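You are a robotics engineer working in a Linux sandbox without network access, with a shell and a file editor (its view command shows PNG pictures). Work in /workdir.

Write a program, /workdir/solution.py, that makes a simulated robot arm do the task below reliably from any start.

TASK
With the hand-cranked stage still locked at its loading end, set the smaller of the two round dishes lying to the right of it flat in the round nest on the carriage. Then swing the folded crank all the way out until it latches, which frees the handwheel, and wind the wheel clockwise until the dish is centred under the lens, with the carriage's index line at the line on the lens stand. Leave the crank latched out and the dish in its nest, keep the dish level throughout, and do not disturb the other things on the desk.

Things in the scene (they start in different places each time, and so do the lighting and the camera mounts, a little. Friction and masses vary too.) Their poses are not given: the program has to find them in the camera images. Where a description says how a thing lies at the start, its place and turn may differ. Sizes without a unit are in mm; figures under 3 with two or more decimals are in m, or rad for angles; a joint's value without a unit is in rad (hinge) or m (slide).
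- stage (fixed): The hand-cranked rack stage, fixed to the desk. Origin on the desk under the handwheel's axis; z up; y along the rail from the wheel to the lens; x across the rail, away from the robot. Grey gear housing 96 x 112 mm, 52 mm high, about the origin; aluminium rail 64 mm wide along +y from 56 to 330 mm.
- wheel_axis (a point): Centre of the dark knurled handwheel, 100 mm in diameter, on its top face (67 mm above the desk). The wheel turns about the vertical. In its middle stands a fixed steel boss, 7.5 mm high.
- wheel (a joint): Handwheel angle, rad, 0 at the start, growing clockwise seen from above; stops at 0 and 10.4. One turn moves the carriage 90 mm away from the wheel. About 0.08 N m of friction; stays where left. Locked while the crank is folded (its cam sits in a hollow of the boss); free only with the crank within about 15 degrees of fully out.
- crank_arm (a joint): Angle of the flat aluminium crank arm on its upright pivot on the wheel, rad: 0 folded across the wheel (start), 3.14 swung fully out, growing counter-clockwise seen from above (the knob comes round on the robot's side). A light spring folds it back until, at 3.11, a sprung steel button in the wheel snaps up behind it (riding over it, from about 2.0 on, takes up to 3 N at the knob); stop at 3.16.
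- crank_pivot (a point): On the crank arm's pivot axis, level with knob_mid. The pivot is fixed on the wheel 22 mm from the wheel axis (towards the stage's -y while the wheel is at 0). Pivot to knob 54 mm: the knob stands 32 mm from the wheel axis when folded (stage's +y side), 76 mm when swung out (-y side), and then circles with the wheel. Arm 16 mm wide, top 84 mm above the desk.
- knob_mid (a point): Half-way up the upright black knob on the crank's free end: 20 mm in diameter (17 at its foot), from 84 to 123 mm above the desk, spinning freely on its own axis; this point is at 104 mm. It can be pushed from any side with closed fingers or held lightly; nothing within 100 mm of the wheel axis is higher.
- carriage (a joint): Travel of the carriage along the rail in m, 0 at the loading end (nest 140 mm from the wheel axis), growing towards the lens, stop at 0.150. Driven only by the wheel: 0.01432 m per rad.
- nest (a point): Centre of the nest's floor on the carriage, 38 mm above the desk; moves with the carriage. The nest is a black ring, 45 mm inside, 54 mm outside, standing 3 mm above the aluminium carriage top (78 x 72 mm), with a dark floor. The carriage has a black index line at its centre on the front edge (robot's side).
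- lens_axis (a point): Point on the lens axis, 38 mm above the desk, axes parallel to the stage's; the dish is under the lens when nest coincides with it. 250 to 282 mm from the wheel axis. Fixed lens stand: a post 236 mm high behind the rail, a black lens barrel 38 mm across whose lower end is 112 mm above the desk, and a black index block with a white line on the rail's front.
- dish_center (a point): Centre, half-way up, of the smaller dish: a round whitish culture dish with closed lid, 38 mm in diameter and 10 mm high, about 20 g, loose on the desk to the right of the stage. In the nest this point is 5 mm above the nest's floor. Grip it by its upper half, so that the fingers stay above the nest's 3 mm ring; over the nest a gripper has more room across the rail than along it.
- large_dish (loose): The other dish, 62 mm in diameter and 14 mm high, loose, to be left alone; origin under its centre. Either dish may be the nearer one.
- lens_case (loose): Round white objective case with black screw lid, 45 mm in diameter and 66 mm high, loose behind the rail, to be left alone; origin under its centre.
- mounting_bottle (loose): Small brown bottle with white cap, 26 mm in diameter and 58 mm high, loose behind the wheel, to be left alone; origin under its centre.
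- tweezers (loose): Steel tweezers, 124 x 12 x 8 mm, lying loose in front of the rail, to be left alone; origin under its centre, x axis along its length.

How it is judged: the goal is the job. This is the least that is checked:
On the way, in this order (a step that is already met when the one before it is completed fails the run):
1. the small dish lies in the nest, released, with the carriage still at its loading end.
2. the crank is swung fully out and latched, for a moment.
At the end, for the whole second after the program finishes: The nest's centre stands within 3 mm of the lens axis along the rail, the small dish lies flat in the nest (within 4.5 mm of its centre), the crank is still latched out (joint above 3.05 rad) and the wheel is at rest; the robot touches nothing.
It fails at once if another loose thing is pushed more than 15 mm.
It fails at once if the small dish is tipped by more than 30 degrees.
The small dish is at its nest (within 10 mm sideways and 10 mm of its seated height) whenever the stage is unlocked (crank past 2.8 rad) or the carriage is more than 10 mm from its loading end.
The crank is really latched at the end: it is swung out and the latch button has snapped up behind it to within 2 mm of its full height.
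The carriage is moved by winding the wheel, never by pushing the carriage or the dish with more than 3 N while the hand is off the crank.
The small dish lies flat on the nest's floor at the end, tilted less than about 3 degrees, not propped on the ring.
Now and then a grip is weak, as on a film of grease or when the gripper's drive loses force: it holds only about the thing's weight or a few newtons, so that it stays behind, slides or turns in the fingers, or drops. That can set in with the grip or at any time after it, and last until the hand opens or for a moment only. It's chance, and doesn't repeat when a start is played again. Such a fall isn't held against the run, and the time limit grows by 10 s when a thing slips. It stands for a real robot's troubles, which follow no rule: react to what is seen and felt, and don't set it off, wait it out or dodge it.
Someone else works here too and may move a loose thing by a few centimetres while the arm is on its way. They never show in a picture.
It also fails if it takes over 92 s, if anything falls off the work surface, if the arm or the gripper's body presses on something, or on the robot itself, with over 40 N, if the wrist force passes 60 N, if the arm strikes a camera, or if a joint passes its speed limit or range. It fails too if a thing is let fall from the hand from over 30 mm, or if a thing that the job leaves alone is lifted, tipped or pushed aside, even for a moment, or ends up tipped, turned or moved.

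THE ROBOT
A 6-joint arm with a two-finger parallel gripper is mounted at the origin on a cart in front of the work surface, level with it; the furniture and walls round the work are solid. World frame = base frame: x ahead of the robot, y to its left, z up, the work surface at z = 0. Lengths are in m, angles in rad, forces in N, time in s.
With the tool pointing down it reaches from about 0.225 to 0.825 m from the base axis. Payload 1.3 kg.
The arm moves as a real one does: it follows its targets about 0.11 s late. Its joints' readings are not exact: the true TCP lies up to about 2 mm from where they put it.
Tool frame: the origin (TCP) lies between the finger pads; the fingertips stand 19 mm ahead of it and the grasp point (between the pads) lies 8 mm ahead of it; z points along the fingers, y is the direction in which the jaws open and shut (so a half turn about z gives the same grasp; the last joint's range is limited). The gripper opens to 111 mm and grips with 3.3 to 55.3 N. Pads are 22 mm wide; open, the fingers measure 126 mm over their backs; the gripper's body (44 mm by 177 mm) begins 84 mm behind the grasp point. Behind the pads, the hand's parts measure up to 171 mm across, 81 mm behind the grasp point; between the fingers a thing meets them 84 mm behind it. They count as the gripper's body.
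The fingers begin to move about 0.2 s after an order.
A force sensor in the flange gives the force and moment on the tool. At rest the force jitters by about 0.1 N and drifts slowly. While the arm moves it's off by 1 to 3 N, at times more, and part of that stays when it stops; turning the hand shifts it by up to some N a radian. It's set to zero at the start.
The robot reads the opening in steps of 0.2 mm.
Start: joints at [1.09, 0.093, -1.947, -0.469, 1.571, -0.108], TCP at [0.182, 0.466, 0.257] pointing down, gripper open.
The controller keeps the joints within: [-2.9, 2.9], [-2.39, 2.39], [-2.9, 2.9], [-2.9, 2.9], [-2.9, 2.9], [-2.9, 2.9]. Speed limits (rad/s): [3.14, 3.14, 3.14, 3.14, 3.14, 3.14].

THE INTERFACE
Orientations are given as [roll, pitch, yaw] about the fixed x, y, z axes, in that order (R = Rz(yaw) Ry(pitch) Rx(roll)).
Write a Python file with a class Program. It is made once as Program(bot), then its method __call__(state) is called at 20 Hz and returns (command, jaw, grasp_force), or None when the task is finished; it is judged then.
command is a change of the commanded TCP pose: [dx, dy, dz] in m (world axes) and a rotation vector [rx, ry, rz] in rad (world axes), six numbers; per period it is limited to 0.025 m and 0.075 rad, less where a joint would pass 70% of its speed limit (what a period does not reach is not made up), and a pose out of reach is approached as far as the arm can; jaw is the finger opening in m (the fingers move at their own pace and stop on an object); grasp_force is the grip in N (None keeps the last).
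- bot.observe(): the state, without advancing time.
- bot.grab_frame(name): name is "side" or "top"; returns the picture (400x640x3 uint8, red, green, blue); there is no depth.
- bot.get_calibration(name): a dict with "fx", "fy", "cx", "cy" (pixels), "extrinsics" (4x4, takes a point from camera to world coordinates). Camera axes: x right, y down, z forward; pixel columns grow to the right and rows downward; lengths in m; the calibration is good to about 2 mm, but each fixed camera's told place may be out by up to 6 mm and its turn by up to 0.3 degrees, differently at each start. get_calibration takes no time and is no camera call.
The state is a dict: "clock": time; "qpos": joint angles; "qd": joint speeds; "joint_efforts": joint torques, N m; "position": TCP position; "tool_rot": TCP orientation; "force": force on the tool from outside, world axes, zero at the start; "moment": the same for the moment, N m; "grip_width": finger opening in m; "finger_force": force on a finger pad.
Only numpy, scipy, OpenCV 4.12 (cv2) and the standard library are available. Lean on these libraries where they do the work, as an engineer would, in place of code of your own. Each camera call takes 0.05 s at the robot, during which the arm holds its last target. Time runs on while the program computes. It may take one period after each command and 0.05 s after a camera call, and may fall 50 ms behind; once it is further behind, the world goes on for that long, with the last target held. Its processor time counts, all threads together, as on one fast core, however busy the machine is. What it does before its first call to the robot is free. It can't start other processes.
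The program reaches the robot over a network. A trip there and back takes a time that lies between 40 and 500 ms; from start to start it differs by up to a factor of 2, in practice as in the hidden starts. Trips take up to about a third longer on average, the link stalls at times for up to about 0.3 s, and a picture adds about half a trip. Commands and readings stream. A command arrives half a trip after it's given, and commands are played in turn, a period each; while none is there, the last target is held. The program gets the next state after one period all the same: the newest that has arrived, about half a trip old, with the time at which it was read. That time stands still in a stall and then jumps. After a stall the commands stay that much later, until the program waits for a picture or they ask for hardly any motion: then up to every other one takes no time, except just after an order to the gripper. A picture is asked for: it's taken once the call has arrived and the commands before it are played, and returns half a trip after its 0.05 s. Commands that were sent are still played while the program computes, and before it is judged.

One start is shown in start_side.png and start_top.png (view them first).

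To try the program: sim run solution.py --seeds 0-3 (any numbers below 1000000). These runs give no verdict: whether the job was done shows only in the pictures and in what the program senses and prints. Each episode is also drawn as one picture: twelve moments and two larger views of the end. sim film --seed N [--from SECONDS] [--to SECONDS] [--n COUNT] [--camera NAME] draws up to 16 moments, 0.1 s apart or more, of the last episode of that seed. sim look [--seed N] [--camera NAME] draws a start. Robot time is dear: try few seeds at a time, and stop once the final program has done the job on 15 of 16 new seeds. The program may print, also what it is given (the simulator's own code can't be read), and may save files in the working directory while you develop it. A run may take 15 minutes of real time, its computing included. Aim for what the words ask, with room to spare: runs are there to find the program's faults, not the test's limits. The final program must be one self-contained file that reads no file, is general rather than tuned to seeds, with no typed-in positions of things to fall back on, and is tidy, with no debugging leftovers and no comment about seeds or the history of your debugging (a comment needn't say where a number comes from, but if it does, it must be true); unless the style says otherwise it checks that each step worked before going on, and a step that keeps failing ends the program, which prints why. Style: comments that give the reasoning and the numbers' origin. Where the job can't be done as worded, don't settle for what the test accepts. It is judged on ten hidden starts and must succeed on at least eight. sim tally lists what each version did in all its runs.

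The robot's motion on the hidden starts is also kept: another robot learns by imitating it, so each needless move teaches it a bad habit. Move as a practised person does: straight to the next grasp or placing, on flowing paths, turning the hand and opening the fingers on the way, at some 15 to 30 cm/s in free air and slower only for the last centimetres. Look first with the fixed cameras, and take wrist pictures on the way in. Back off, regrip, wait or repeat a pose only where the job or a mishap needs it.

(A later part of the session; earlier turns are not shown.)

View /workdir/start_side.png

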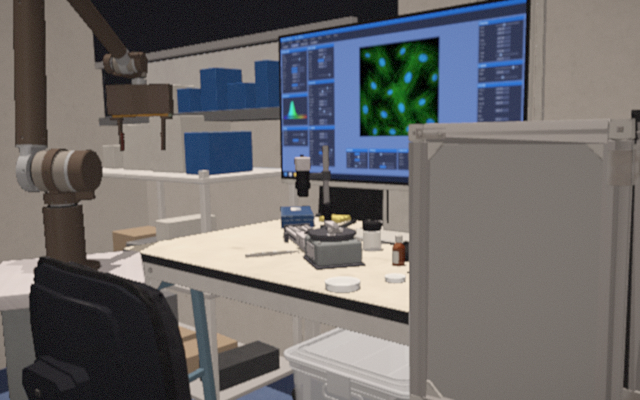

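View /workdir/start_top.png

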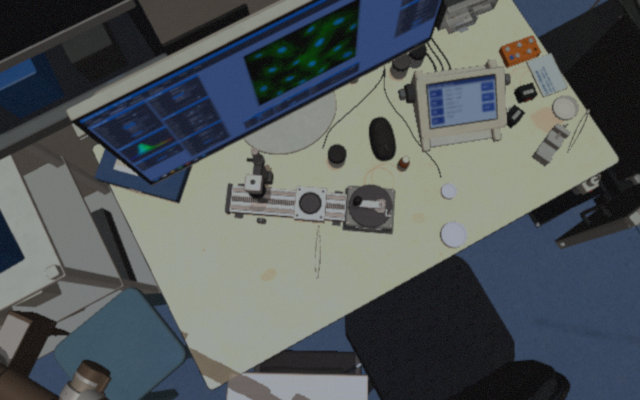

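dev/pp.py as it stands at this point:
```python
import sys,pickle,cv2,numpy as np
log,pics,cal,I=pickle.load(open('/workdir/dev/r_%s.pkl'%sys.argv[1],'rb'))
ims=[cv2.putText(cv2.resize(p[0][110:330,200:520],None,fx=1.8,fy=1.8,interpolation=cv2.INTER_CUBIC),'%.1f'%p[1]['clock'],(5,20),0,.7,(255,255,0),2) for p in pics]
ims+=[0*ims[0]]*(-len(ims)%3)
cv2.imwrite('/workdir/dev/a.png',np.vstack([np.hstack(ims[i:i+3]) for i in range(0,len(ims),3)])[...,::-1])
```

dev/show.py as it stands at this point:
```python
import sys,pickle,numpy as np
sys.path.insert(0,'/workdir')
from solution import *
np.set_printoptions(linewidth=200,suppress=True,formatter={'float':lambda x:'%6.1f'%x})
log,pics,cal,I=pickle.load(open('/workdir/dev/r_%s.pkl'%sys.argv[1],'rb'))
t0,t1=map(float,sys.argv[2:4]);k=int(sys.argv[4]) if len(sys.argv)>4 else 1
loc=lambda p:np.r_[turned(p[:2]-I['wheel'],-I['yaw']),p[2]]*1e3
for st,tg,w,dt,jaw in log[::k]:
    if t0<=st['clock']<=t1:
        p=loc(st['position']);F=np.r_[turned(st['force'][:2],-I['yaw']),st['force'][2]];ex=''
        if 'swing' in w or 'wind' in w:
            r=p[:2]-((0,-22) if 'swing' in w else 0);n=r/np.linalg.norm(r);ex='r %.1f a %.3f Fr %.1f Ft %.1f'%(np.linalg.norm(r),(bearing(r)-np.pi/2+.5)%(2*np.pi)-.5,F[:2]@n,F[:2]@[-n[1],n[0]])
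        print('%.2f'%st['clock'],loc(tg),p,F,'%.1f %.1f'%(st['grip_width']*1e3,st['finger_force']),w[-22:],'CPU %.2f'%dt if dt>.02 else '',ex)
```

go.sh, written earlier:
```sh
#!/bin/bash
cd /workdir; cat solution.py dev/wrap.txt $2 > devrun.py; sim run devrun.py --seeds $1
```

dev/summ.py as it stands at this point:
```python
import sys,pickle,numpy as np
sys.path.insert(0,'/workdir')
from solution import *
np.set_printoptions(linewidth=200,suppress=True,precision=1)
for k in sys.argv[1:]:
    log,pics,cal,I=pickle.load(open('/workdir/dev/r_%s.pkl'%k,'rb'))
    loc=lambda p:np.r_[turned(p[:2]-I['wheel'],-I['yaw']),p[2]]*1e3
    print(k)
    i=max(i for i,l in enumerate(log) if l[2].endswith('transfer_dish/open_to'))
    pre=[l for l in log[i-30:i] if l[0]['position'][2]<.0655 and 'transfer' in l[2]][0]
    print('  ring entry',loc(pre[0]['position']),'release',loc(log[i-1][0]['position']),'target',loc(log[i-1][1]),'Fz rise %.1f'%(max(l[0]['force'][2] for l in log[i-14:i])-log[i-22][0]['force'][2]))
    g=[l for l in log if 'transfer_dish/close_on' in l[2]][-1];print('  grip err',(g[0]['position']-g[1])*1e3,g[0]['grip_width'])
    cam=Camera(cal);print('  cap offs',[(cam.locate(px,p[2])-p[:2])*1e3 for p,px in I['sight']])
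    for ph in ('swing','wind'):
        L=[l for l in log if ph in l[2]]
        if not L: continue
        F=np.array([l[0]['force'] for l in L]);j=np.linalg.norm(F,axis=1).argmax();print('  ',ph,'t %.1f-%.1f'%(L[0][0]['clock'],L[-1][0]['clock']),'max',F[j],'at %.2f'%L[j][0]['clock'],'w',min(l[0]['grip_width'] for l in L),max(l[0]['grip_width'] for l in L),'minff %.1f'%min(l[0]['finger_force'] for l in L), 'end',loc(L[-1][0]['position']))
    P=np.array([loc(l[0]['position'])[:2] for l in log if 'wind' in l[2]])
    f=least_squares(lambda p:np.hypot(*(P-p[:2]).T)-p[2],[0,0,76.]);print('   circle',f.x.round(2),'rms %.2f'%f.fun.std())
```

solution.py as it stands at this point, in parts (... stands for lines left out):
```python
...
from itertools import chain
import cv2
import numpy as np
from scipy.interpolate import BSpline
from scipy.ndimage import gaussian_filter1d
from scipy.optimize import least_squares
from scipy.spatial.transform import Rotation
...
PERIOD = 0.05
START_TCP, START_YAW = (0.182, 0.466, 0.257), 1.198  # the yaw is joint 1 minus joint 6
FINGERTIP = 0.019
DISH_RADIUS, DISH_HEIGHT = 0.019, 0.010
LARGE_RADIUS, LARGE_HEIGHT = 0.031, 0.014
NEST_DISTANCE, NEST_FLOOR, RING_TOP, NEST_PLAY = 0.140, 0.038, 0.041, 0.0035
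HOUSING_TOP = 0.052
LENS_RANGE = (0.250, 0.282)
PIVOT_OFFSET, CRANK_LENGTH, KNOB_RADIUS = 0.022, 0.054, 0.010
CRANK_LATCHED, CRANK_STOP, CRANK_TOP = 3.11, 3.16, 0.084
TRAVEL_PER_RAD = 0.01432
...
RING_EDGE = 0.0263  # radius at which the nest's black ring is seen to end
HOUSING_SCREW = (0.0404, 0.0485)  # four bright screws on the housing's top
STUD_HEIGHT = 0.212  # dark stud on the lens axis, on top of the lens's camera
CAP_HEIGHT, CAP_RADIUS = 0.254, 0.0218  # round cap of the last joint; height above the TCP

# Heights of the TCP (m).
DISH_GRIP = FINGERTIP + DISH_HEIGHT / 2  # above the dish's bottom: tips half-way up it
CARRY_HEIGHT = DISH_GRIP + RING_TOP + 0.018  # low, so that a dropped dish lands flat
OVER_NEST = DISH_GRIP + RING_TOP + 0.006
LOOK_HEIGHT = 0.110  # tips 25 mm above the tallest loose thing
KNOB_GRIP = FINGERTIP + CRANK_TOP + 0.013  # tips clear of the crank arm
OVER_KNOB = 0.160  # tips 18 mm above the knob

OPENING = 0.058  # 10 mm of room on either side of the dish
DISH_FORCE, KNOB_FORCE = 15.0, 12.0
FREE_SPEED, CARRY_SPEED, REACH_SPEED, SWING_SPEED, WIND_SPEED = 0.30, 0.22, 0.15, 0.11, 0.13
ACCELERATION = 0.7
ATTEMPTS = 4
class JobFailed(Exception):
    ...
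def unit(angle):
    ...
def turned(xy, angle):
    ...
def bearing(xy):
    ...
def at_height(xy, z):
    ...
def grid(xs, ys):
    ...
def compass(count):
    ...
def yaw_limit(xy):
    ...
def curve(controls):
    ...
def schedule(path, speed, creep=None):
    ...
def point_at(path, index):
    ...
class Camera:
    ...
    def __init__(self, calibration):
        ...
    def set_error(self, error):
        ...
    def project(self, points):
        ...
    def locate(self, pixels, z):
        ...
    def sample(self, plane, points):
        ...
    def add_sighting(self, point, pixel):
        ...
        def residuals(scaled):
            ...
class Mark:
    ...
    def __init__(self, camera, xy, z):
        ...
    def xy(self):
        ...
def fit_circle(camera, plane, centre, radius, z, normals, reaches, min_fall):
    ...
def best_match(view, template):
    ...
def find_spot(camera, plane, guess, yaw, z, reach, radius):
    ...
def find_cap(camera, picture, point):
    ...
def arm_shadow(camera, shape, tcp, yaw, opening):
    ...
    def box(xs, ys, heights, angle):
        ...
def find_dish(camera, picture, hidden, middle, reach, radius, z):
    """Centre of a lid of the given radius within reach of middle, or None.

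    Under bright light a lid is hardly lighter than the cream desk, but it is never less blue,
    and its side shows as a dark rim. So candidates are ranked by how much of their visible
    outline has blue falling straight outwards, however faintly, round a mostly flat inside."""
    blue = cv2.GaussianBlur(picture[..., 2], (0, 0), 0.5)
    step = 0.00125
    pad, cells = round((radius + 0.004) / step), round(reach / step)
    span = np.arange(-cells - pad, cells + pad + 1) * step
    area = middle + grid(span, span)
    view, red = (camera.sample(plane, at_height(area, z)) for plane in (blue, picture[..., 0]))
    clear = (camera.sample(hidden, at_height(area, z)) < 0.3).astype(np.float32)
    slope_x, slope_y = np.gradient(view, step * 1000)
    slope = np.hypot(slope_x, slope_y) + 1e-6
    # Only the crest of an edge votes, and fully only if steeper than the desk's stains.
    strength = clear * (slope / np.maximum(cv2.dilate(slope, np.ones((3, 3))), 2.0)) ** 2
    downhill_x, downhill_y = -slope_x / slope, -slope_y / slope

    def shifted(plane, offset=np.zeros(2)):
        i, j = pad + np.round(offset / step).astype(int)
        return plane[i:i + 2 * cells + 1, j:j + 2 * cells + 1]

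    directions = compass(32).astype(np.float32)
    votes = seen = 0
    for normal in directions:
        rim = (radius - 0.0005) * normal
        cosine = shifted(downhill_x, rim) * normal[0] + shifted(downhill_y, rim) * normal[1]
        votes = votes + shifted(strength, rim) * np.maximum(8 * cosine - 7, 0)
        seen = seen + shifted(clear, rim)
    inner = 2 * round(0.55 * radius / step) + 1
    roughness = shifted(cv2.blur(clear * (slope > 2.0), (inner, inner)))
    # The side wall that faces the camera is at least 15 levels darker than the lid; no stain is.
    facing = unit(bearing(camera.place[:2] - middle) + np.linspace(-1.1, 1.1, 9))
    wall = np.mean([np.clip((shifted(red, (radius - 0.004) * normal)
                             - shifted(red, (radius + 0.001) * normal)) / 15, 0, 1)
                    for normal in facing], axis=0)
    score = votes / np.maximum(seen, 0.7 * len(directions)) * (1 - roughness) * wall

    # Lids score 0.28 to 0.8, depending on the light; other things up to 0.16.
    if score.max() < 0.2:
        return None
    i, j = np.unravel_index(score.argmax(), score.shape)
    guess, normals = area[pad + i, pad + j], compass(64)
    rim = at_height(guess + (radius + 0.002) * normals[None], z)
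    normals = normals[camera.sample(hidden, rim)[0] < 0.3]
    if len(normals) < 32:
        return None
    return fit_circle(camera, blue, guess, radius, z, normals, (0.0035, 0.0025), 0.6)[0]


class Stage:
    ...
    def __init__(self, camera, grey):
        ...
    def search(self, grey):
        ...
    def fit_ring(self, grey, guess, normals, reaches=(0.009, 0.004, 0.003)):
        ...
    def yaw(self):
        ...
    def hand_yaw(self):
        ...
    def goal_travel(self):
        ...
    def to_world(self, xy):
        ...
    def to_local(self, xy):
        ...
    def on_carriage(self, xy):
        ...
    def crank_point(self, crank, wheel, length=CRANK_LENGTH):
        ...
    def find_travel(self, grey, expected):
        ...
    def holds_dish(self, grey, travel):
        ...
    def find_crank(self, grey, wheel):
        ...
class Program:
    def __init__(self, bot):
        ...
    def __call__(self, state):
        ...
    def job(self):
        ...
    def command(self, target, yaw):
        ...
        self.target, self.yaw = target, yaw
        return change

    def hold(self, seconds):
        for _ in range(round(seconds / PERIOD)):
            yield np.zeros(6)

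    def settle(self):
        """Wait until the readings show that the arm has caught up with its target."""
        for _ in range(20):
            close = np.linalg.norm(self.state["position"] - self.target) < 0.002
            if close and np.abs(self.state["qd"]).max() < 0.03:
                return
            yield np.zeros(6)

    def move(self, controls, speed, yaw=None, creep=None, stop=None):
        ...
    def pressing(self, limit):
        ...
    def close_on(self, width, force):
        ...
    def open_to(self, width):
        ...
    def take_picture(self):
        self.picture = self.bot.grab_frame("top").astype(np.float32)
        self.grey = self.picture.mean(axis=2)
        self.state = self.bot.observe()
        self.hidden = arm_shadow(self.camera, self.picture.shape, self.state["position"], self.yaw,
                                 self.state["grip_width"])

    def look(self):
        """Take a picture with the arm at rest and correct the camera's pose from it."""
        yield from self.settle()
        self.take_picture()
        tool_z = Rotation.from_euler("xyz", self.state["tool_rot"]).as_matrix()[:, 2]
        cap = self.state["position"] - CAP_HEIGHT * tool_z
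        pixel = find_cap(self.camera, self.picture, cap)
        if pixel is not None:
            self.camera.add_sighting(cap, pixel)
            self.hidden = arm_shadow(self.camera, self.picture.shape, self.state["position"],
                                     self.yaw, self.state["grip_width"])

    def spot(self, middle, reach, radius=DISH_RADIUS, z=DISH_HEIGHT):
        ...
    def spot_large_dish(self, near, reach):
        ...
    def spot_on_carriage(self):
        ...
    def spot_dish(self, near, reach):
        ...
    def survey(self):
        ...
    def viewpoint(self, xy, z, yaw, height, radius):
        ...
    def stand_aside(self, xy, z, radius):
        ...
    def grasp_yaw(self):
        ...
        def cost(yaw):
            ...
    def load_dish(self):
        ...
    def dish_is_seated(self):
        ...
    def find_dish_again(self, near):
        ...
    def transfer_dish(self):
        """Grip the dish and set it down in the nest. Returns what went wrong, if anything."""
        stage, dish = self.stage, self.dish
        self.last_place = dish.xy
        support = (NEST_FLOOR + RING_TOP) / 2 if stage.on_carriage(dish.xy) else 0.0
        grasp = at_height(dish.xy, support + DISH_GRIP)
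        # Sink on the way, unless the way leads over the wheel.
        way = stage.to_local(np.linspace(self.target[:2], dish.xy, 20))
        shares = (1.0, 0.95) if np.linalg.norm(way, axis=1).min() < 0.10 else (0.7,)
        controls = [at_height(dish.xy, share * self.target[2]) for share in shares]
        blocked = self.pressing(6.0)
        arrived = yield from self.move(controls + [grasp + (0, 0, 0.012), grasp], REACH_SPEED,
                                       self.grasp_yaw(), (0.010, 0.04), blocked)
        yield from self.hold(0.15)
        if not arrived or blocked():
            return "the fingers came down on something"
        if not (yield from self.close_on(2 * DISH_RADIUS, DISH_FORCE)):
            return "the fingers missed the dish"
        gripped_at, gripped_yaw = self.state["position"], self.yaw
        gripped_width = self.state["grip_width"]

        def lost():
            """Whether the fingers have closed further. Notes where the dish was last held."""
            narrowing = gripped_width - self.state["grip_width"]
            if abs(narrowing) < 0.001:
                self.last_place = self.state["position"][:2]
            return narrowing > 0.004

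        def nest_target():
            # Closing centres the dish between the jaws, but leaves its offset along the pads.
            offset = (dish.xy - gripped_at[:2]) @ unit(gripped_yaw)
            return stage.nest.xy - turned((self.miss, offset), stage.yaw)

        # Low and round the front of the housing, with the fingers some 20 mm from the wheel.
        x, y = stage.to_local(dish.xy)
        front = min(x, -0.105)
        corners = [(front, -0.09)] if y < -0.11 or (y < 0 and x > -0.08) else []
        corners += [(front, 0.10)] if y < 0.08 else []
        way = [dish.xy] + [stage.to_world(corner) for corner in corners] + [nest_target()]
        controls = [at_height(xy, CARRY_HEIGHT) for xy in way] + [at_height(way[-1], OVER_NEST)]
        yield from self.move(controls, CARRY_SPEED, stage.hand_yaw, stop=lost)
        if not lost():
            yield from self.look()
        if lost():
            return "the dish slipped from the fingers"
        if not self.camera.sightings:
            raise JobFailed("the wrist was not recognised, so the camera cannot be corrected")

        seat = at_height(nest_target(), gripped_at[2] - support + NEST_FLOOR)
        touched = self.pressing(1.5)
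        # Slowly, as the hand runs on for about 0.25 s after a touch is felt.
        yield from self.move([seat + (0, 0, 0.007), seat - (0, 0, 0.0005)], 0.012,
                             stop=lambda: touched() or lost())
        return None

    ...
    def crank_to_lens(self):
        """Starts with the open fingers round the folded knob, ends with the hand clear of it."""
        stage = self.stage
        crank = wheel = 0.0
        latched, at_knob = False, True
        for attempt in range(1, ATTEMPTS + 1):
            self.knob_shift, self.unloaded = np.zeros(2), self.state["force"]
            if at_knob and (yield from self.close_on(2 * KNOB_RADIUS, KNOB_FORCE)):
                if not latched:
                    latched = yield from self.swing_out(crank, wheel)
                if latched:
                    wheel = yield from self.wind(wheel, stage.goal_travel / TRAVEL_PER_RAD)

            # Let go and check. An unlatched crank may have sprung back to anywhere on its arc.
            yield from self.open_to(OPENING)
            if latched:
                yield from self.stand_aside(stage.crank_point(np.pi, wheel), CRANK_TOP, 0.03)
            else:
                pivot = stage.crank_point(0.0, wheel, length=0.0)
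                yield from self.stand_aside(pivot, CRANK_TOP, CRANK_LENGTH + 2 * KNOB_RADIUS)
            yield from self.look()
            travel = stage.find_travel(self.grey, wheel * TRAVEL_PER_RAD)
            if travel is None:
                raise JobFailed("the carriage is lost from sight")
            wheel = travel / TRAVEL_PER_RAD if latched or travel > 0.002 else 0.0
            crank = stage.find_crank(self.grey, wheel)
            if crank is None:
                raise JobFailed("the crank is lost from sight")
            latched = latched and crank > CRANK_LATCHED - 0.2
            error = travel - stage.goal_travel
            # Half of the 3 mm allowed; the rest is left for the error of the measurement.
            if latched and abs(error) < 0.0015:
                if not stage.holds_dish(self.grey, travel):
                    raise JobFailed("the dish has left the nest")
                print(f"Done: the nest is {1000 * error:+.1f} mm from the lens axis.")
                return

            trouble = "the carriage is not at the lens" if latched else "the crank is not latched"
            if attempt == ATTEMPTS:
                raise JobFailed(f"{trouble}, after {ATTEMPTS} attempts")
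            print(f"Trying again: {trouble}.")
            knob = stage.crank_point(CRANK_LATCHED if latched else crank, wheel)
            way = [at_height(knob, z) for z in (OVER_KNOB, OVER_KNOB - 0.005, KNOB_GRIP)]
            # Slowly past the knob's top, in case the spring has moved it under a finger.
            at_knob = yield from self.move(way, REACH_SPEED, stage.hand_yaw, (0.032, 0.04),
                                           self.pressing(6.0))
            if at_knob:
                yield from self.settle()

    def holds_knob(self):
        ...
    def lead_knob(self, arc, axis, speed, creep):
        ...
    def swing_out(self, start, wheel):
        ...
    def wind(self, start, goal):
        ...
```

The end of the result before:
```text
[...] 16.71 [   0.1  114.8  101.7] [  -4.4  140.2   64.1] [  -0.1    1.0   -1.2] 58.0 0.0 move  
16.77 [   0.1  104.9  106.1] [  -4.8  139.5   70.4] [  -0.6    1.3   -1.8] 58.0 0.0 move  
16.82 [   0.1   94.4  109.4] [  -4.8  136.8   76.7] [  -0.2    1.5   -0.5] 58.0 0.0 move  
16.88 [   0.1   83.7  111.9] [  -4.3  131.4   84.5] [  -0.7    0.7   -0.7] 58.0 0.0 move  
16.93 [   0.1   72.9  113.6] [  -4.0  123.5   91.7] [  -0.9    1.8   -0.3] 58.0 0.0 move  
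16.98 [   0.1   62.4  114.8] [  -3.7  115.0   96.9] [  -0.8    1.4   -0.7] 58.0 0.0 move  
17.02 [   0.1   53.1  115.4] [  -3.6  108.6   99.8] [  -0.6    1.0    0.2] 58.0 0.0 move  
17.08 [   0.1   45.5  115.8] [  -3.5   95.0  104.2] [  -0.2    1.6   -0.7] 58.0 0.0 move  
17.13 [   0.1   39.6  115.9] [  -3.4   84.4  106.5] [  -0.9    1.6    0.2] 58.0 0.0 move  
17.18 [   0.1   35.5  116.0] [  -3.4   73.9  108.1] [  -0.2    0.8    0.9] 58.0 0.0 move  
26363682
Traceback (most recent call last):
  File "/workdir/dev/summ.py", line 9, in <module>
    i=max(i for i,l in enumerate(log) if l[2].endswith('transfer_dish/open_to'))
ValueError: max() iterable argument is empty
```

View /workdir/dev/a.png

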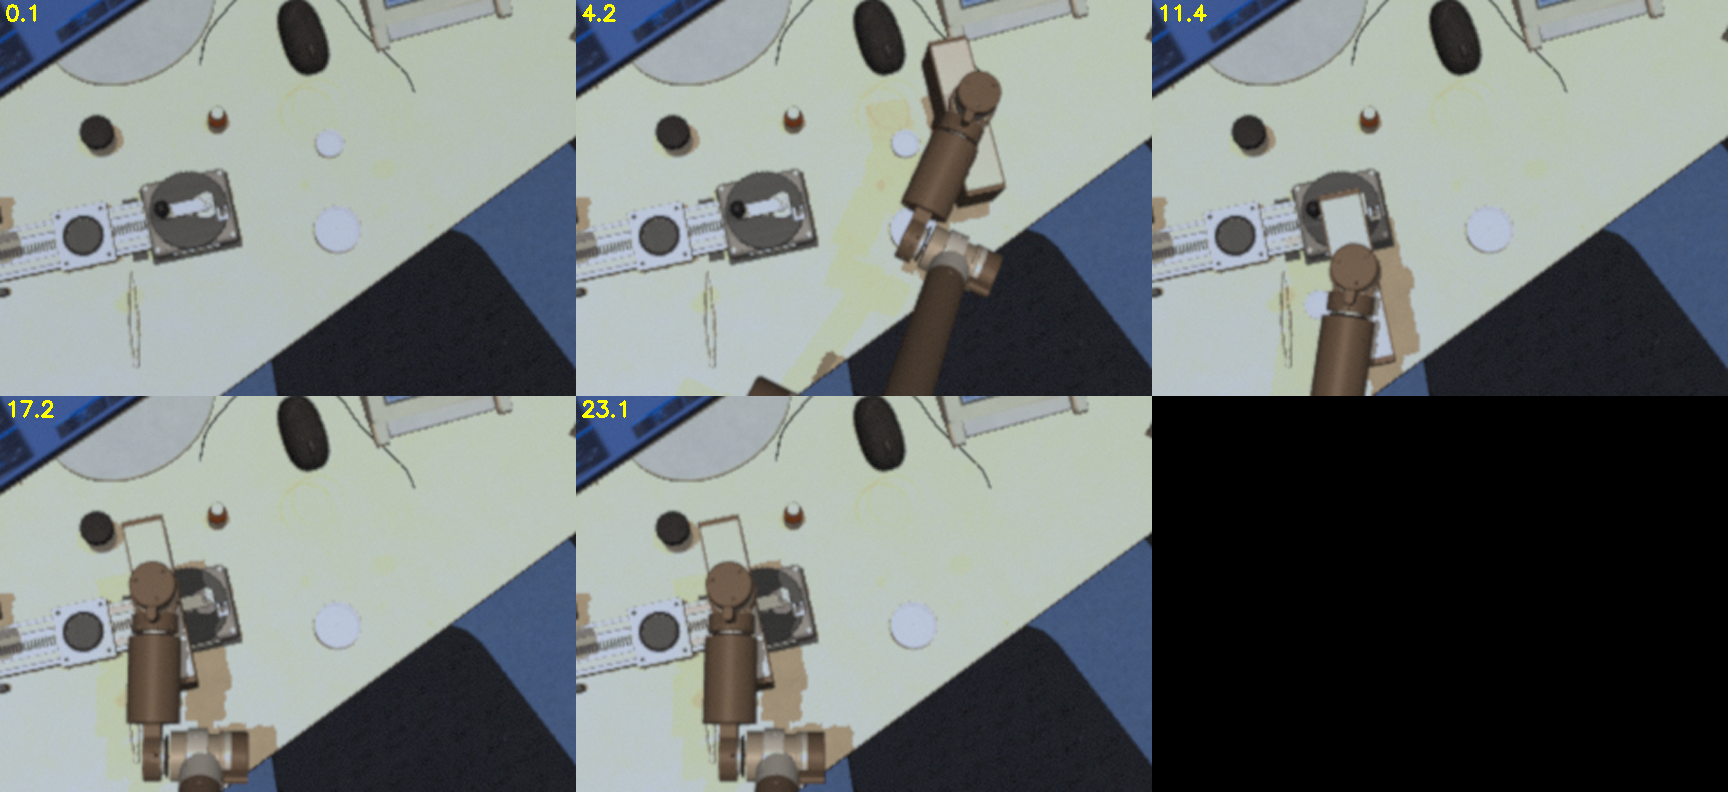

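```bash
cd /workdir; python3 - <<'E'
s=open('solution.py').read()
def rep(a,b):
    global s
    assert s.count(a)==1,(s.count(a),a); s=s.replace(a,b)
rep('''    score = votes / np.maximum(seen, 0.7 * len(directions)) * (1 - roughness) * wall
''','''    # The empty nest's floor is a disc with a dark rim too, but far darker than desk and rail.
    light = shifted(cv2.blur(view, (inner, inner))) > 0.7 * np.percentile(view, 85)
    score = votes / np.maximum(seen, 0.7 * len(directions)) * (1 - roughness) * wall * light
''')
rep("OVER_NEST = DISH_GRIP + RING_TOP + 0.006","OVER_NEST = DISH_GRIP + RING_TOP + 0.004")
rep("RING_TOP + 0.018  #","RING_TOP + 0.022  #")
rep('''        controls = [at_height(xy, CARRY_HEIGHT) for xy in way] + [at_height(way[-1], OVER_NEST)]
''','''        controls = [at_height(xy, CARRY_HEIGHT) for xy in way]
        # The carry ends straight downwards. The elbow sticks as it reverses into a descent, which
        # takes the hand up to 4 mm outwards; that has to be over before the dish meets the ring.
        controls += [at_height(way[-1], z) for z in (CARRY_HEIGHT - 0.005, OVER_NEST)]
''')
rep('''        if not lost():
            yield from self.look()
''','''        if not lost():
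            yield from self.look(tolerance=0.0012)
''')
rep("seat + (0, 0, 0.007), seat - (0, 0, 0.0005)","seat + (0, 0, 0.006), seat - (0, 0, 0.0005)")
rep('''    def settle(self):''','''    def settle(self, tolerance=0.002):''')
rep('''        for _ in range(20):
            close = np.linalg.norm(self.state["position"] - self.target) < 0.002
''','''        for _ in range(25):
            close = np.abs(self.state["position"] - self.target).max() < tolerance
''')
rep("    def look(self):","    def look(self, tolerance=0.002):")
rep('''        yield from self.settle()
        self.take_picture()''','''        yield from self.settle(tolerance)
        self.take_picture()''')
open('solution.py','w').write(s)
t=open('dev/summ.py').read()
t=t.replace("if l[2].endswith('transfer_dish/open_to'))","if l[2]=='open_to' and 'transfer' in log[i-1][2]);i+=5").replace("and 'transfer' in l[2]][0]","][0]")
open('dev/summ.py','w').write(t)
E
dev/go.sh 8 dev/fault2.txt;dev/go.sh 9-11
```

```text
seed 8: ran (36.76 s, 0.33 s of it while the program computed)
  peaks (forces smoothed over 0.04 s; joint_speed as a share of its limit): {'wrist_N': 19.08, 'joint_speed': 0.46}
  printed:
      t=4.2 dish [ 0.555 -0.207] moved mm [-0.3  0. ] cam corr [0.4 3.9]
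    Trying again: the dish slipped from the fingers.
      t=11.3 dish [0.377 0.028] moved mm None cam corr [-0.8  2.7]
      t=18.7 dish-nest (stage xy, mm) [0.1 1.1] sightings 4 / 4
    Trying again: the crank is not latched.
    Done: the nest is -1.4 mm from the lens axis.
      log 23783899
seed 8 drawn, picture: /workdir/pics/film_23_8.png
1 run
seed 9: ran (23.96 s, 0.24 s of it while the program computed)
  peaks (forces smoothed over 0.04 s; joint_speed as a share of its limit): {'wrist_N': 14.35, 'joint_speed': 0.31}
  printed:
      t=4.2 dish [ 0.538 -0.265] moved mm [-0.5 -1. ] cam corr [-6.9 -1.7]
      t=11.9 dish-nest (stage xy, mm) [0.8 1.3] sightings 3 / 3
    Done: the nest is -0.2 mm from the lens axis.
      log 23653953
seed 10: ran (24.27 s, 0.25 s of it while the program computed)
  peaks (forces smoothed over 0.04 s; joint_speed as a share of its limit): {'wrist_N': 11.45, 'joint_speed': 0.33}
  printed:
      t=4.2 dish [ 0.517 -0.276] moved mm [-0.3  0.7] cam corr [ 1.1 -1.3]
      t=12.8 dish-nest (stage xy, mm) [ 0.7 -0.2] sightings 3 / 3
    Done: the nest is -0.1 mm from the lens axis.
      log 25154018
seed 11: ran (24.12 s, 0.23 s of it while the program computed)
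  peaks (forces smoothed over 0.04 s; joint_speed as a share of its limit): {'wrist_N': 11.73, 'joint_speed': 0.33}
  printed:
      t=4.2 dish [ 0.413 -0.252] moved mm [-0.   0.2] cam corr [7.1 1. ]
      t=11.7 dish-nest (stage xy, mm) [0.8 0.8] sightings 3 / 3
    Done: the nest is +0.2 mm from the lens axis.
      log 23983694
seed 9 drawn, picture: /workdir/pics/film_26_9.png
seed 10 drawn, picture: /workdir/pics/film_26_10.png
seed 11 drawn, picture: /workdir/pics/film_26_11.png
3 run
```

```bash
cd /workdir; python3 dev/summ.py 23783899 23653953 25154018 23983694 | grep -v "cap offs"; python3 dev/pp.py 23783899; python3 dev/show.py 25154018 8.4 11.6; python3 dev/show.py 23783899 33.5 37
```

View /workdir/dev/a.png

```text
23783899
  ring entry [ -0.3 139.6  65.3] release [ -0.2 139.6  62.6] target [ -0.3 139.9  62. ] Fz rise 0.2
  grip err [ 0.1 -0.3  0.5] 0.036966
   swing t 19.3-27.7 max [-5.7  3.  14.4] at 26.06 w 0.019594 0.019594 minff 12.0 end [  1.1 -76.8 116.2]
   wind t 27.7-33.2 max [ 9.7 -4.6 -7. ] at 33.00 w 0.019594 0.019594 minff 12.0 end [-62.9  43.1 116.6]
   circle [-0.4 -0.7 76.1] rms 0.13
23653953
  ring entry [  0.6 139.6  65.2] release [  0.4 139.5  62.7] target [  0.2 139.7  62.1] Fz rise 0.8
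  grip err [ 0.2 -0.4  0.6] 0.036966
   swing t 12.6-14.8 max [-5.4  3.6  4.4] at 13.61 w 0.019594 0.019594 minff 12.0 end [ -0.2 -76.9 116.4]
   wind t 14.8-20.5 max [  6.3  -5.7 -12.5] at 16.21 w 0.019594 0.019594 minff 12.0 end [-39.5  64.6 116.6]
   circle [-1.1 -0.8 76. ] rms 0.16
25154018
  ring entry [  0.2 138.9  65.3] release [  0.1 139.3  62.7] target [ -0.1 139.5  62.2] Fz rise 1.0
  grip err [ 0.2 -0.5  0.7] 0.036966
   swing t 13.3-15.7 max [  4.6   0.4 -11.2] at 14.55 w 0.019594 0.019594 minff 12.0 end [  1.5 -76.  116.4]
   wind t 15.8-21.0 max [-9.6  5.4  6.1] at 19.10 w 0.019594 0.019594 minff 12.0 end [-75.4  10.4 116.4]
   circle [ 0.   0.1 76. ] rms 0.16
23983694
  ring entry [  0.2 140.5  65.2] release [  0.1 140.4  62.7] target [  0.  140.4  62.2] Fz rise 0.5
  grip err [0.6 0.2 0.7] 0.037168
   swing t 12.3-14.6 max [ 2.5  1.6 -6.9] at 13.62 w 0.019594 0.019594 minff 12.0 end [  0.2 -76.3 116.3]
   wind t 14.6-20.8 max [  6.1  -3.6 -10.3] at 16.12 w 0.019594 0.019594 minff 12.0 end [ 20.8  72.5 116.6]
   circle [-0.9 -0.3 76. ] rms 0.15
8.40 [ -33.8  126.1   86.9] [ -90.8   80.1   87.9] [  -1.5   -0.4   -0.5] 37.0 15.0 transfer_dish/move  
8.45 [ -24.1  129.7   86.8] [ -85.3   90.3   88.0] [  -0.7   -1.0   -1.4] 37.0 15.0 transfer_dish/move  
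8.51 [ -15.7  132.9   86.6] [ -77.7  102.1   88.1] [   0.3   -1.0   -0.9] 37.0 15.0 transfer_dish/move  
8.55 [  -9.0  135.4   86.3] [ -71.3  107.9   88.1] [  -0.8   -0.5   -1.2] 37.0 15.0 transfer_dish/move  
8.60 [  -3.8  137.3   85.9] [ -62.4  112.9   88.0] [  -1.1   -1.0    0.2] 37.0 15.0 transfer_dish/move  
8.65 [  -0.4  138.6   85.4] [ -52.8  118.4   88.1] [  -1.2   -0.7    0.3] 37.0 15.0 transfer_dish/move  
8.70 [   1.6  139.4   84.9] [ -42.8  122.6   88.1] [  -1.0   -0.7   -0.5] 37.0 15.0 transfer_dish/move  
8.75 [   2.0  139.5   83.2] [ -33.0  126.1   88.1] [  -0.6   -1.3   -1.6] 37.0 15.0 transfer_dish/move  
8.80 [   2.0  139.5   80.4] [ -24.1  129.7   88.0] [  -0.4   -1.5   -1.8] 37.0 15.0 transfer_dish/move  
8.85 [   2.0  139.5   76.4] [ -16.5  132.6   87.8] [  -0.6   -0.3   -1.4] 37.0 15.0 transfer_dish/move  
8.90 [   2.0  139.5   72.5] [ -10.5  134.9   87.4] [  -0.8   -0.6   -1.0] 37.0 15.0 transfer_dish/move  
8.96 [   2.0  139.5   70.1] [  -5.3  136.9   86.9] [  -0.6   -0.6   -0.8] 37.0 15.0 transfer_dish/move  
9.00 [   2.0  139.5   69.2] [  -2.6  137.8   86.4] [  -0.2   -0.2   -0.7] 37.0 15.0 transfer_dish/move  
9.06 [   2.0  139.5   69.0] [  -0.6  138.5   84.7] [   0.5   -0.8   -0.2] 37.0 15.0 transfer_dish/move  
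9.11 [   2.0  139.5   69.0] [  -0.3  138.6   81.6] [  -0.0   -0.8   -0.4] 37.0 15.0 nsfer_dish/look/settle  
9.15 [   2.0  139.5   69.0] [   0.1  138.7   78.7] [  -0.4   -0.1   -0.6] 37.0 15.0 nsfer_dish/look/settle  
9.21 [   2.0  139.5   69.0] [   1.5  138.9   75.2] [  -0.4   -0.7   -1.0] 37.0 15.0 nsfer_dish/look/settle  
9.24 [   2.0  139.5   69.0] [   2.0  139.0   73.4] [  -0.2   -0.8   -0.9] 37.0 15.0 nsfer_dish/look/settle  
9.31 [   2.0  139.5   69.0] [   2.6  139.0   71.1] [  -0.4   -0.8   -1.6] 37.0 15.0 nsfer_dish/look/settle  
9.36 [   2.0  139.5   69.0] [   3.1  139.1   70.7] [  -0.1   -0.9   -1.0] 37.0 15.0 nsfer_dish/look/settle  
9.40 [   2.0  139.5   69.0] [   3.2  139.1   70.5] [  -0.1   -0.9   -0.9] 37.0 15.0 nsfer_dish/look/settle  
9.45 [   2.0  139.5   69.0] [   3.3  139.2   70.4] [  -0.2   -0.6   -1.1] 37.0 15.0 nsfer_dish/look/settle  
9.51 [   2.0  139.5   69.0] [   3.4  139.2   70.4] [  -0.0   -0.8   -1.1] 37.0 15.0 nsfer_dish/look/settle  
9.56 [   2.0  139.5   69.0] [   3.4  139.3   70.4] [  -0.1   -0.6   -1.2] 37.0 15.0 nsfer_dish/look/settle  
9.61 [   2.0  139.5   69.0] [   3.4  139.3   70.4] [  -0.1   -0.6   -1.2] 37.0 15.0 nsfer_dish/look/settle  
9.65 [   2.0  139.5   69.0] [   3.4  139.3   70.4] [  -0.1   -0.5   -1.2] 37.0 15.0 nsfer_dish/look/settle  
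9.70 [   2.0  139.5   69.0] [   3.4  139.3   70.4] [  -0.1   -0.6   -0.9] 37.0 15.0 nsfer_dish/look/settle  
9.75 [   1.8  139.5   69.0] [   2.9  139.2   70.1] [  -0.2   -0.8   -0.9] 37.0 15.0 transfer_dish/move CPU 0.02 
9.94 [   1.5  139.5   68.8] [   2.3  139.2   69.7] [  -0.4   -0.6   -0.7] 37.0 15.0 transfer_dish/move  
10.00 [   1.0  139.5   68.4] [   2.3  139.2   69.7] [  -0.4   -0.5   -0.7] 37.0 15.0 transfer_dish/move  
10.05 [   0.7  139.5   67.9] [   2.1  139.2   69.6] [  -0.4   -0.7   -0.8] 37.0 15.0 transfer_dish/move  
10.10 [   0.5  139.5   67.4] [   1.9  139.1   69.5] [  -0.5   -0.5   -0.8] 37.0 15.0 transfer_dish/move  
10.16 [   0.3  139.5   66.8] [   1.6  139.1   69.3] [  -0.4   -0.6   -0.6] 37.0 15.0 transfer_dish/move  
10.19 [   0.2  139.5   66.2] [   1.4  139.1   69.1] [  -0.2   -0.7   -0.4] 37.0 15.0 transfer_dish/move  
10.25 [   0.1  139.5   65.6] [   0.9  139.0   68.3] [  -0.4   -1.2   -0.6] 37.0 15.0 transfer_dish/move  
10.30 [   0.1  139.5   65.0] [   0.7  139.1   67.7] [  -0.2   -0.6   -0.3] 37.0 15.0 transfer_dish/move  
10.35 [   0.0  139.5   64.4] [   0.5  139.0   67.1] [  -0.2   -0.6   -0.7] 37.0 15.0 transfer_dish/move  
10.41 [  -0.0  139.5   63.8] [   0.4  139.0   66.5] [   0.1   -0.4   -0.8] 37.0 15.0 transfer_dish/move  
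10.45 [  -0.0  139.5   63.2] [   0.3  139.0   66.0] [  -0.1   -0.8   -1.1] 37.0 15.0 transfer_dish/move  
10.51 [  -0.1  139.5   62.7] [   0.2  138.9   65.3] [  -0.3   -0.8   -0.8] 37.0 15.0 transfer_dish/move  
10.56 [  -0.1  139.5   62.3] [   0.2  139.0   64.7] [  -0.2   -0.8   -0.7] 37.0 15.0 transfer_dish/move  
10.61 [  -0.1  139.5   62.2] [   0.1  139.0   64.1] [  -0.1   -0.8   -0.7] 37.0 15.0 transfer_dish/move  
10.65 [  -0.1  139.5   62.2] [   0.1  139.2   63.6] [  -0.4   -0.6   -0.8] 37.0 15.0 open_to  
10.70 [  -0.1  139.5   62.2] [   0.0  139.2   63.1] [  -0.4   -0.6   -0.8] 37.0 15.0 open_to  
10.75 [  -0.1  139.5   62.2] [  -0.0  139.3   62.8] [  -0.2   -0.9   -0.2] 37.0 15.0 open_to  
10.80 [  -0.1  139.5   62.2] [  -0.0  139.3   62.7] [  -0.2   -0.8   -0.3] 37.0 15.0 open_to  
10.86 [  -0.1  139.5   62.2] [   0.1  139.3   62.7] [  -0.0   -0.7   -0.6] 37.0 15.0 open_to  
10.90 [  -0.1  139.5   62.2] [   0.1  139.3   62.7] [  -0.2   -0.7   -0.4] 37.0 15.0 open_to  
10.95 [  -0.1  139.5   62.2] [   0.1  139.3   62.7] [   0.0   -0.4   -0.4] 39.6 0.0 open_to  
11.00 [  -0.1  139.5   62.4] [   0.2  139.3   62.8] [  -0.3   -0.5   -0.0] 45.7 0.0 move  
11.06 [  -0.1  139.5   63.5] [   0.1  139.3   62.8] [  -0.4   -0.7   -0.3] 53.5 0.0 move  
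11.10 [  -0.1  139.3   66.1] [   0.1  139.3   62.8] [  -0.3   -0.7    0.1] 56.2 0.0 move  
11.12 [  -0.1  138.8   70.5] [   0.2  139.3   62.8] [  -0.1   -0.8    0.0] 57.0 0.0 move  
11.12 [  -0.1  137.3   76.4] [   0.2  139.3   62.8] [  -0.1   -0.8    0.0] 57.0 0.0 move  
11.12 [  -0.1  134.3   83.3] [   0.2  139.3   62.8] [  -0.1   -0.8    0.0] 57.0 0.0 move  
11.12 [  -0.0  129.4   90.1] [   0.2  139.3   62.8] [  -0.1   -0.8    0.0] 57.0 0.0 move  
11.12 [  -0.0  122.7   96.3] [   0.2  139.3   62.8] [  -0.1   -0.8    0.0] 57.0 0.0 move  
11.40 [  -0.0  114.1  101.8] [  -1.5  139.1   62.9] [  -0.2   -0.7   -0.4] 58.0 0.0 move  
11.46 [  -0.0  104.2  106.2] [  -2.3  139.1   63.5] [  -0.0   -0.4   -1.5] 58.0 0.0 move  
11.51 [  -0.0   93.7  109.5] [  -3.2  138.9   66.2] [   0.1   -0.4   -1.7] 58.0 0.0 move  
11.55 [  -0.0   83.0  111.9] [  -3.8  138.7   70.3] [  -0.6    0.8   -1.3] 58.0 0.0 move  
11.60 [   0.0   72.2  113.6] [  -3.8  136.8   76.5] [   0.1   -0.1   -0.5] 58.0 0.0 move  
33.55 [ -58.9   47.8  116.0] [ -62.4   43.8  116.5] [   6.1   -5.6   -4.6] 19.6 12.0 open_to  
33.60 [ -58.9   47.8  116.0] [ -62.4   46.2  116.4] [   2.7   -1.2   -0.3] 21.4 0.0 open_to  
33.64 [ -58.9   47.8  116.2] [ -62.4   50.2  115.9] [   2.6   -1.4   -1.0] 26.1 0.0 stand_aside/move  
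33.69 [ -58.9   47.8  117.3] [ -62.2   52.6  116.0] [   1.6   -1.4   -0.4] 32.9 0.0 stand_aside/move  
33.74 [ -58.9   47.8  119.9] [ -61.6   54.0  116.0] [   2.7    0.1   -0.7] 40.6 0.0 stand_aside/move  
33.79 [ -58.9   47.8  124.3] [ -61.5   50.6  116.1] [   1.9   -2.4   -0.5] 48.5 0.0 stand_aside/move  
33.85 [ -58.9   47.8  130.4] [ -60.5   51.6  116.5] [   2.7   -1.2   -0.9] 55.1 0.0 stand_aside/move  
33.89 [ -58.9   47.8  137.7] [ -60.2   51.7  116.6] [   2.6   -1.3   -0.6] 56.8 0.0 stand_aside/move  
33.95 [ -58.9   47.8  144.9] [ -60.9   51.5  117.1] [   2.5   -1.3   -1.9] 57.6 0.0 stand_aside/move  
34.00 [ -58.9   47.8  150.5] [ -61.1   51.0  120.5] [   2.4   -1.7   -1.1] 58.0 0.0 stand_aside/move  
34.05 [ -58.9   47.8  154.5] [ -60.7   50.5  126.1] [   2.2   -1.5   -1.3] 58.0 0.0 stand_aside/move  
34.10 [ -58.9   47.8  156.8] [ -60.4   50.3  132.7] [   1.8   -2.1   -1.0] 58.0 0.0 stand_aside/move  
34.13 [ -59.3   47.1  157.9] [ -60.1   50.3  137.3] [   2.6   -1.8   -0.2] 58.0 0.0 stand_aside/move  
34.19 [ -60.4   45.1  158.4] [ -59.6   50.2  144.7] [   2.3   -1.2   -0.8] 58.0 0.0 stand_aside/move  
34.25 [ -62.4   41.6  158.7] [ -59.4   50.2  150.1] [   2.4   -1.0   -0.2] 58.0 0.0 stand_aside/move  
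34.30 [ -65.2   36.5  159.1] [ -59.5   50.1  153.0] [   2.7   -0.8   -0.6] 58.0 0.0 stand_aside/move  
34.35 [ -68.8   29.9  159.3] [ -60.0   50.0  154.9] [   2.8   -1.1   -0.7] 58.0 0.0 stand_aside/move  
34.39 [ -73.3   21.8  159.6] [ -60.6   50.0  156.0] [   2.5   -0.5   -1.4] 58.0 0.0 stand_aside/move  
34.44 [ -78.4   12.7  159.8] [ -61.2   46.4  157.7] [   2.6   -0.5   -1.0] 58.0 0.0 stand_aside/move  
34.49 [ -83.6    3.3  159.9] [ -61.4   40.2  160.4] [   3.9   -0.8    0.4] 58.0 0.0 stand_aside/move  
34.55 [ -88.3   -5.4  159.9] [ -64.7   32.7  161.7] [   2.8   -0.5   -0.3] 58.0 0.0 stand_aside/move  
34.59 [ -92.4  -12.7  160.0] [ -68.4   26.0  161.7] [   2.9   -0.9   -0.8] 58.0 0.0 stand_aside/move  
34.65 [ -95.6  -18.4  160.0] [ -73.8   15.8  162.1] [   2.6   -0.3   -0.7] 58.0 0.0 stand_aside/move  
34.70 [ -97.9  -22.7  160.0] [ -78.6    6.4  162.4] [   1.5   -0.4   -0.0] 58.0 0.0 stand_aside/move  
34.75 [ -99.4  -25.3  160.0] [ -83.6   -3.0  162.5] [   1.8   -0.6    0.2] 58.0 0.0 stand_aside/move  
34.79 [-100.1  -26.6  160.0] [ -87.6  -10.8  162.5] [   1.9    0.0   -0.3] 58.0 0.0 stand_aside/move  
34.84 [-100.3  -27.0  160.0] [ -91.6  -19.2  162.6] [   1.8   -0.2    0.0] 58.0 0.0 stand_aside/move  
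34.89 [-100.3  -27.0  160.0] [ -95.1  -26.6  162.6] [   0.9   -4.1   -0.4] 58.0 0.0 stand_aside/move  
34.94 [-100.3  -27.0  160.0] [ -96.4  -27.0  162.4] [   2.5   -0.9   -1.0] 58.0 0.0 look/settle  
35.00 [-100.3  -27.0  160.0] [ -97.9  -28.0  161.9] [   2.4   -0.8   -0.6] 58.0 0.0 look/settle  
35.04 [-100.3  -27.0  160.0] [ -99.1  -29.6  161.7] [   2.3   -0.9   -0.8] 58.0 0.0 look/settle  
35.09 [-100.3  -27.0  160.0] [ -99.7  -30.0  161.4] [   2.3   -1.2   -0.5] 58.0 0.0 look/settle  
35.15 [-100.3  -27.0  160.0] [ -99.6  -28.6  161.2] [   1.9   -0.9   -1.2] 58.0 0.0 look/settle  
35.19 [-100.3  -27.0  160.0] [ -99.4  -27.6  161.0] [   1.9   -1.2   -0.8] 58.0 0.0 look/settle  
35.24 [-100.3  -27.0  160.0] [ -99.3  -26.9  160.9] [   2.1   -1.1   -0.7] 58.0 0.0  CPU 0.03
```

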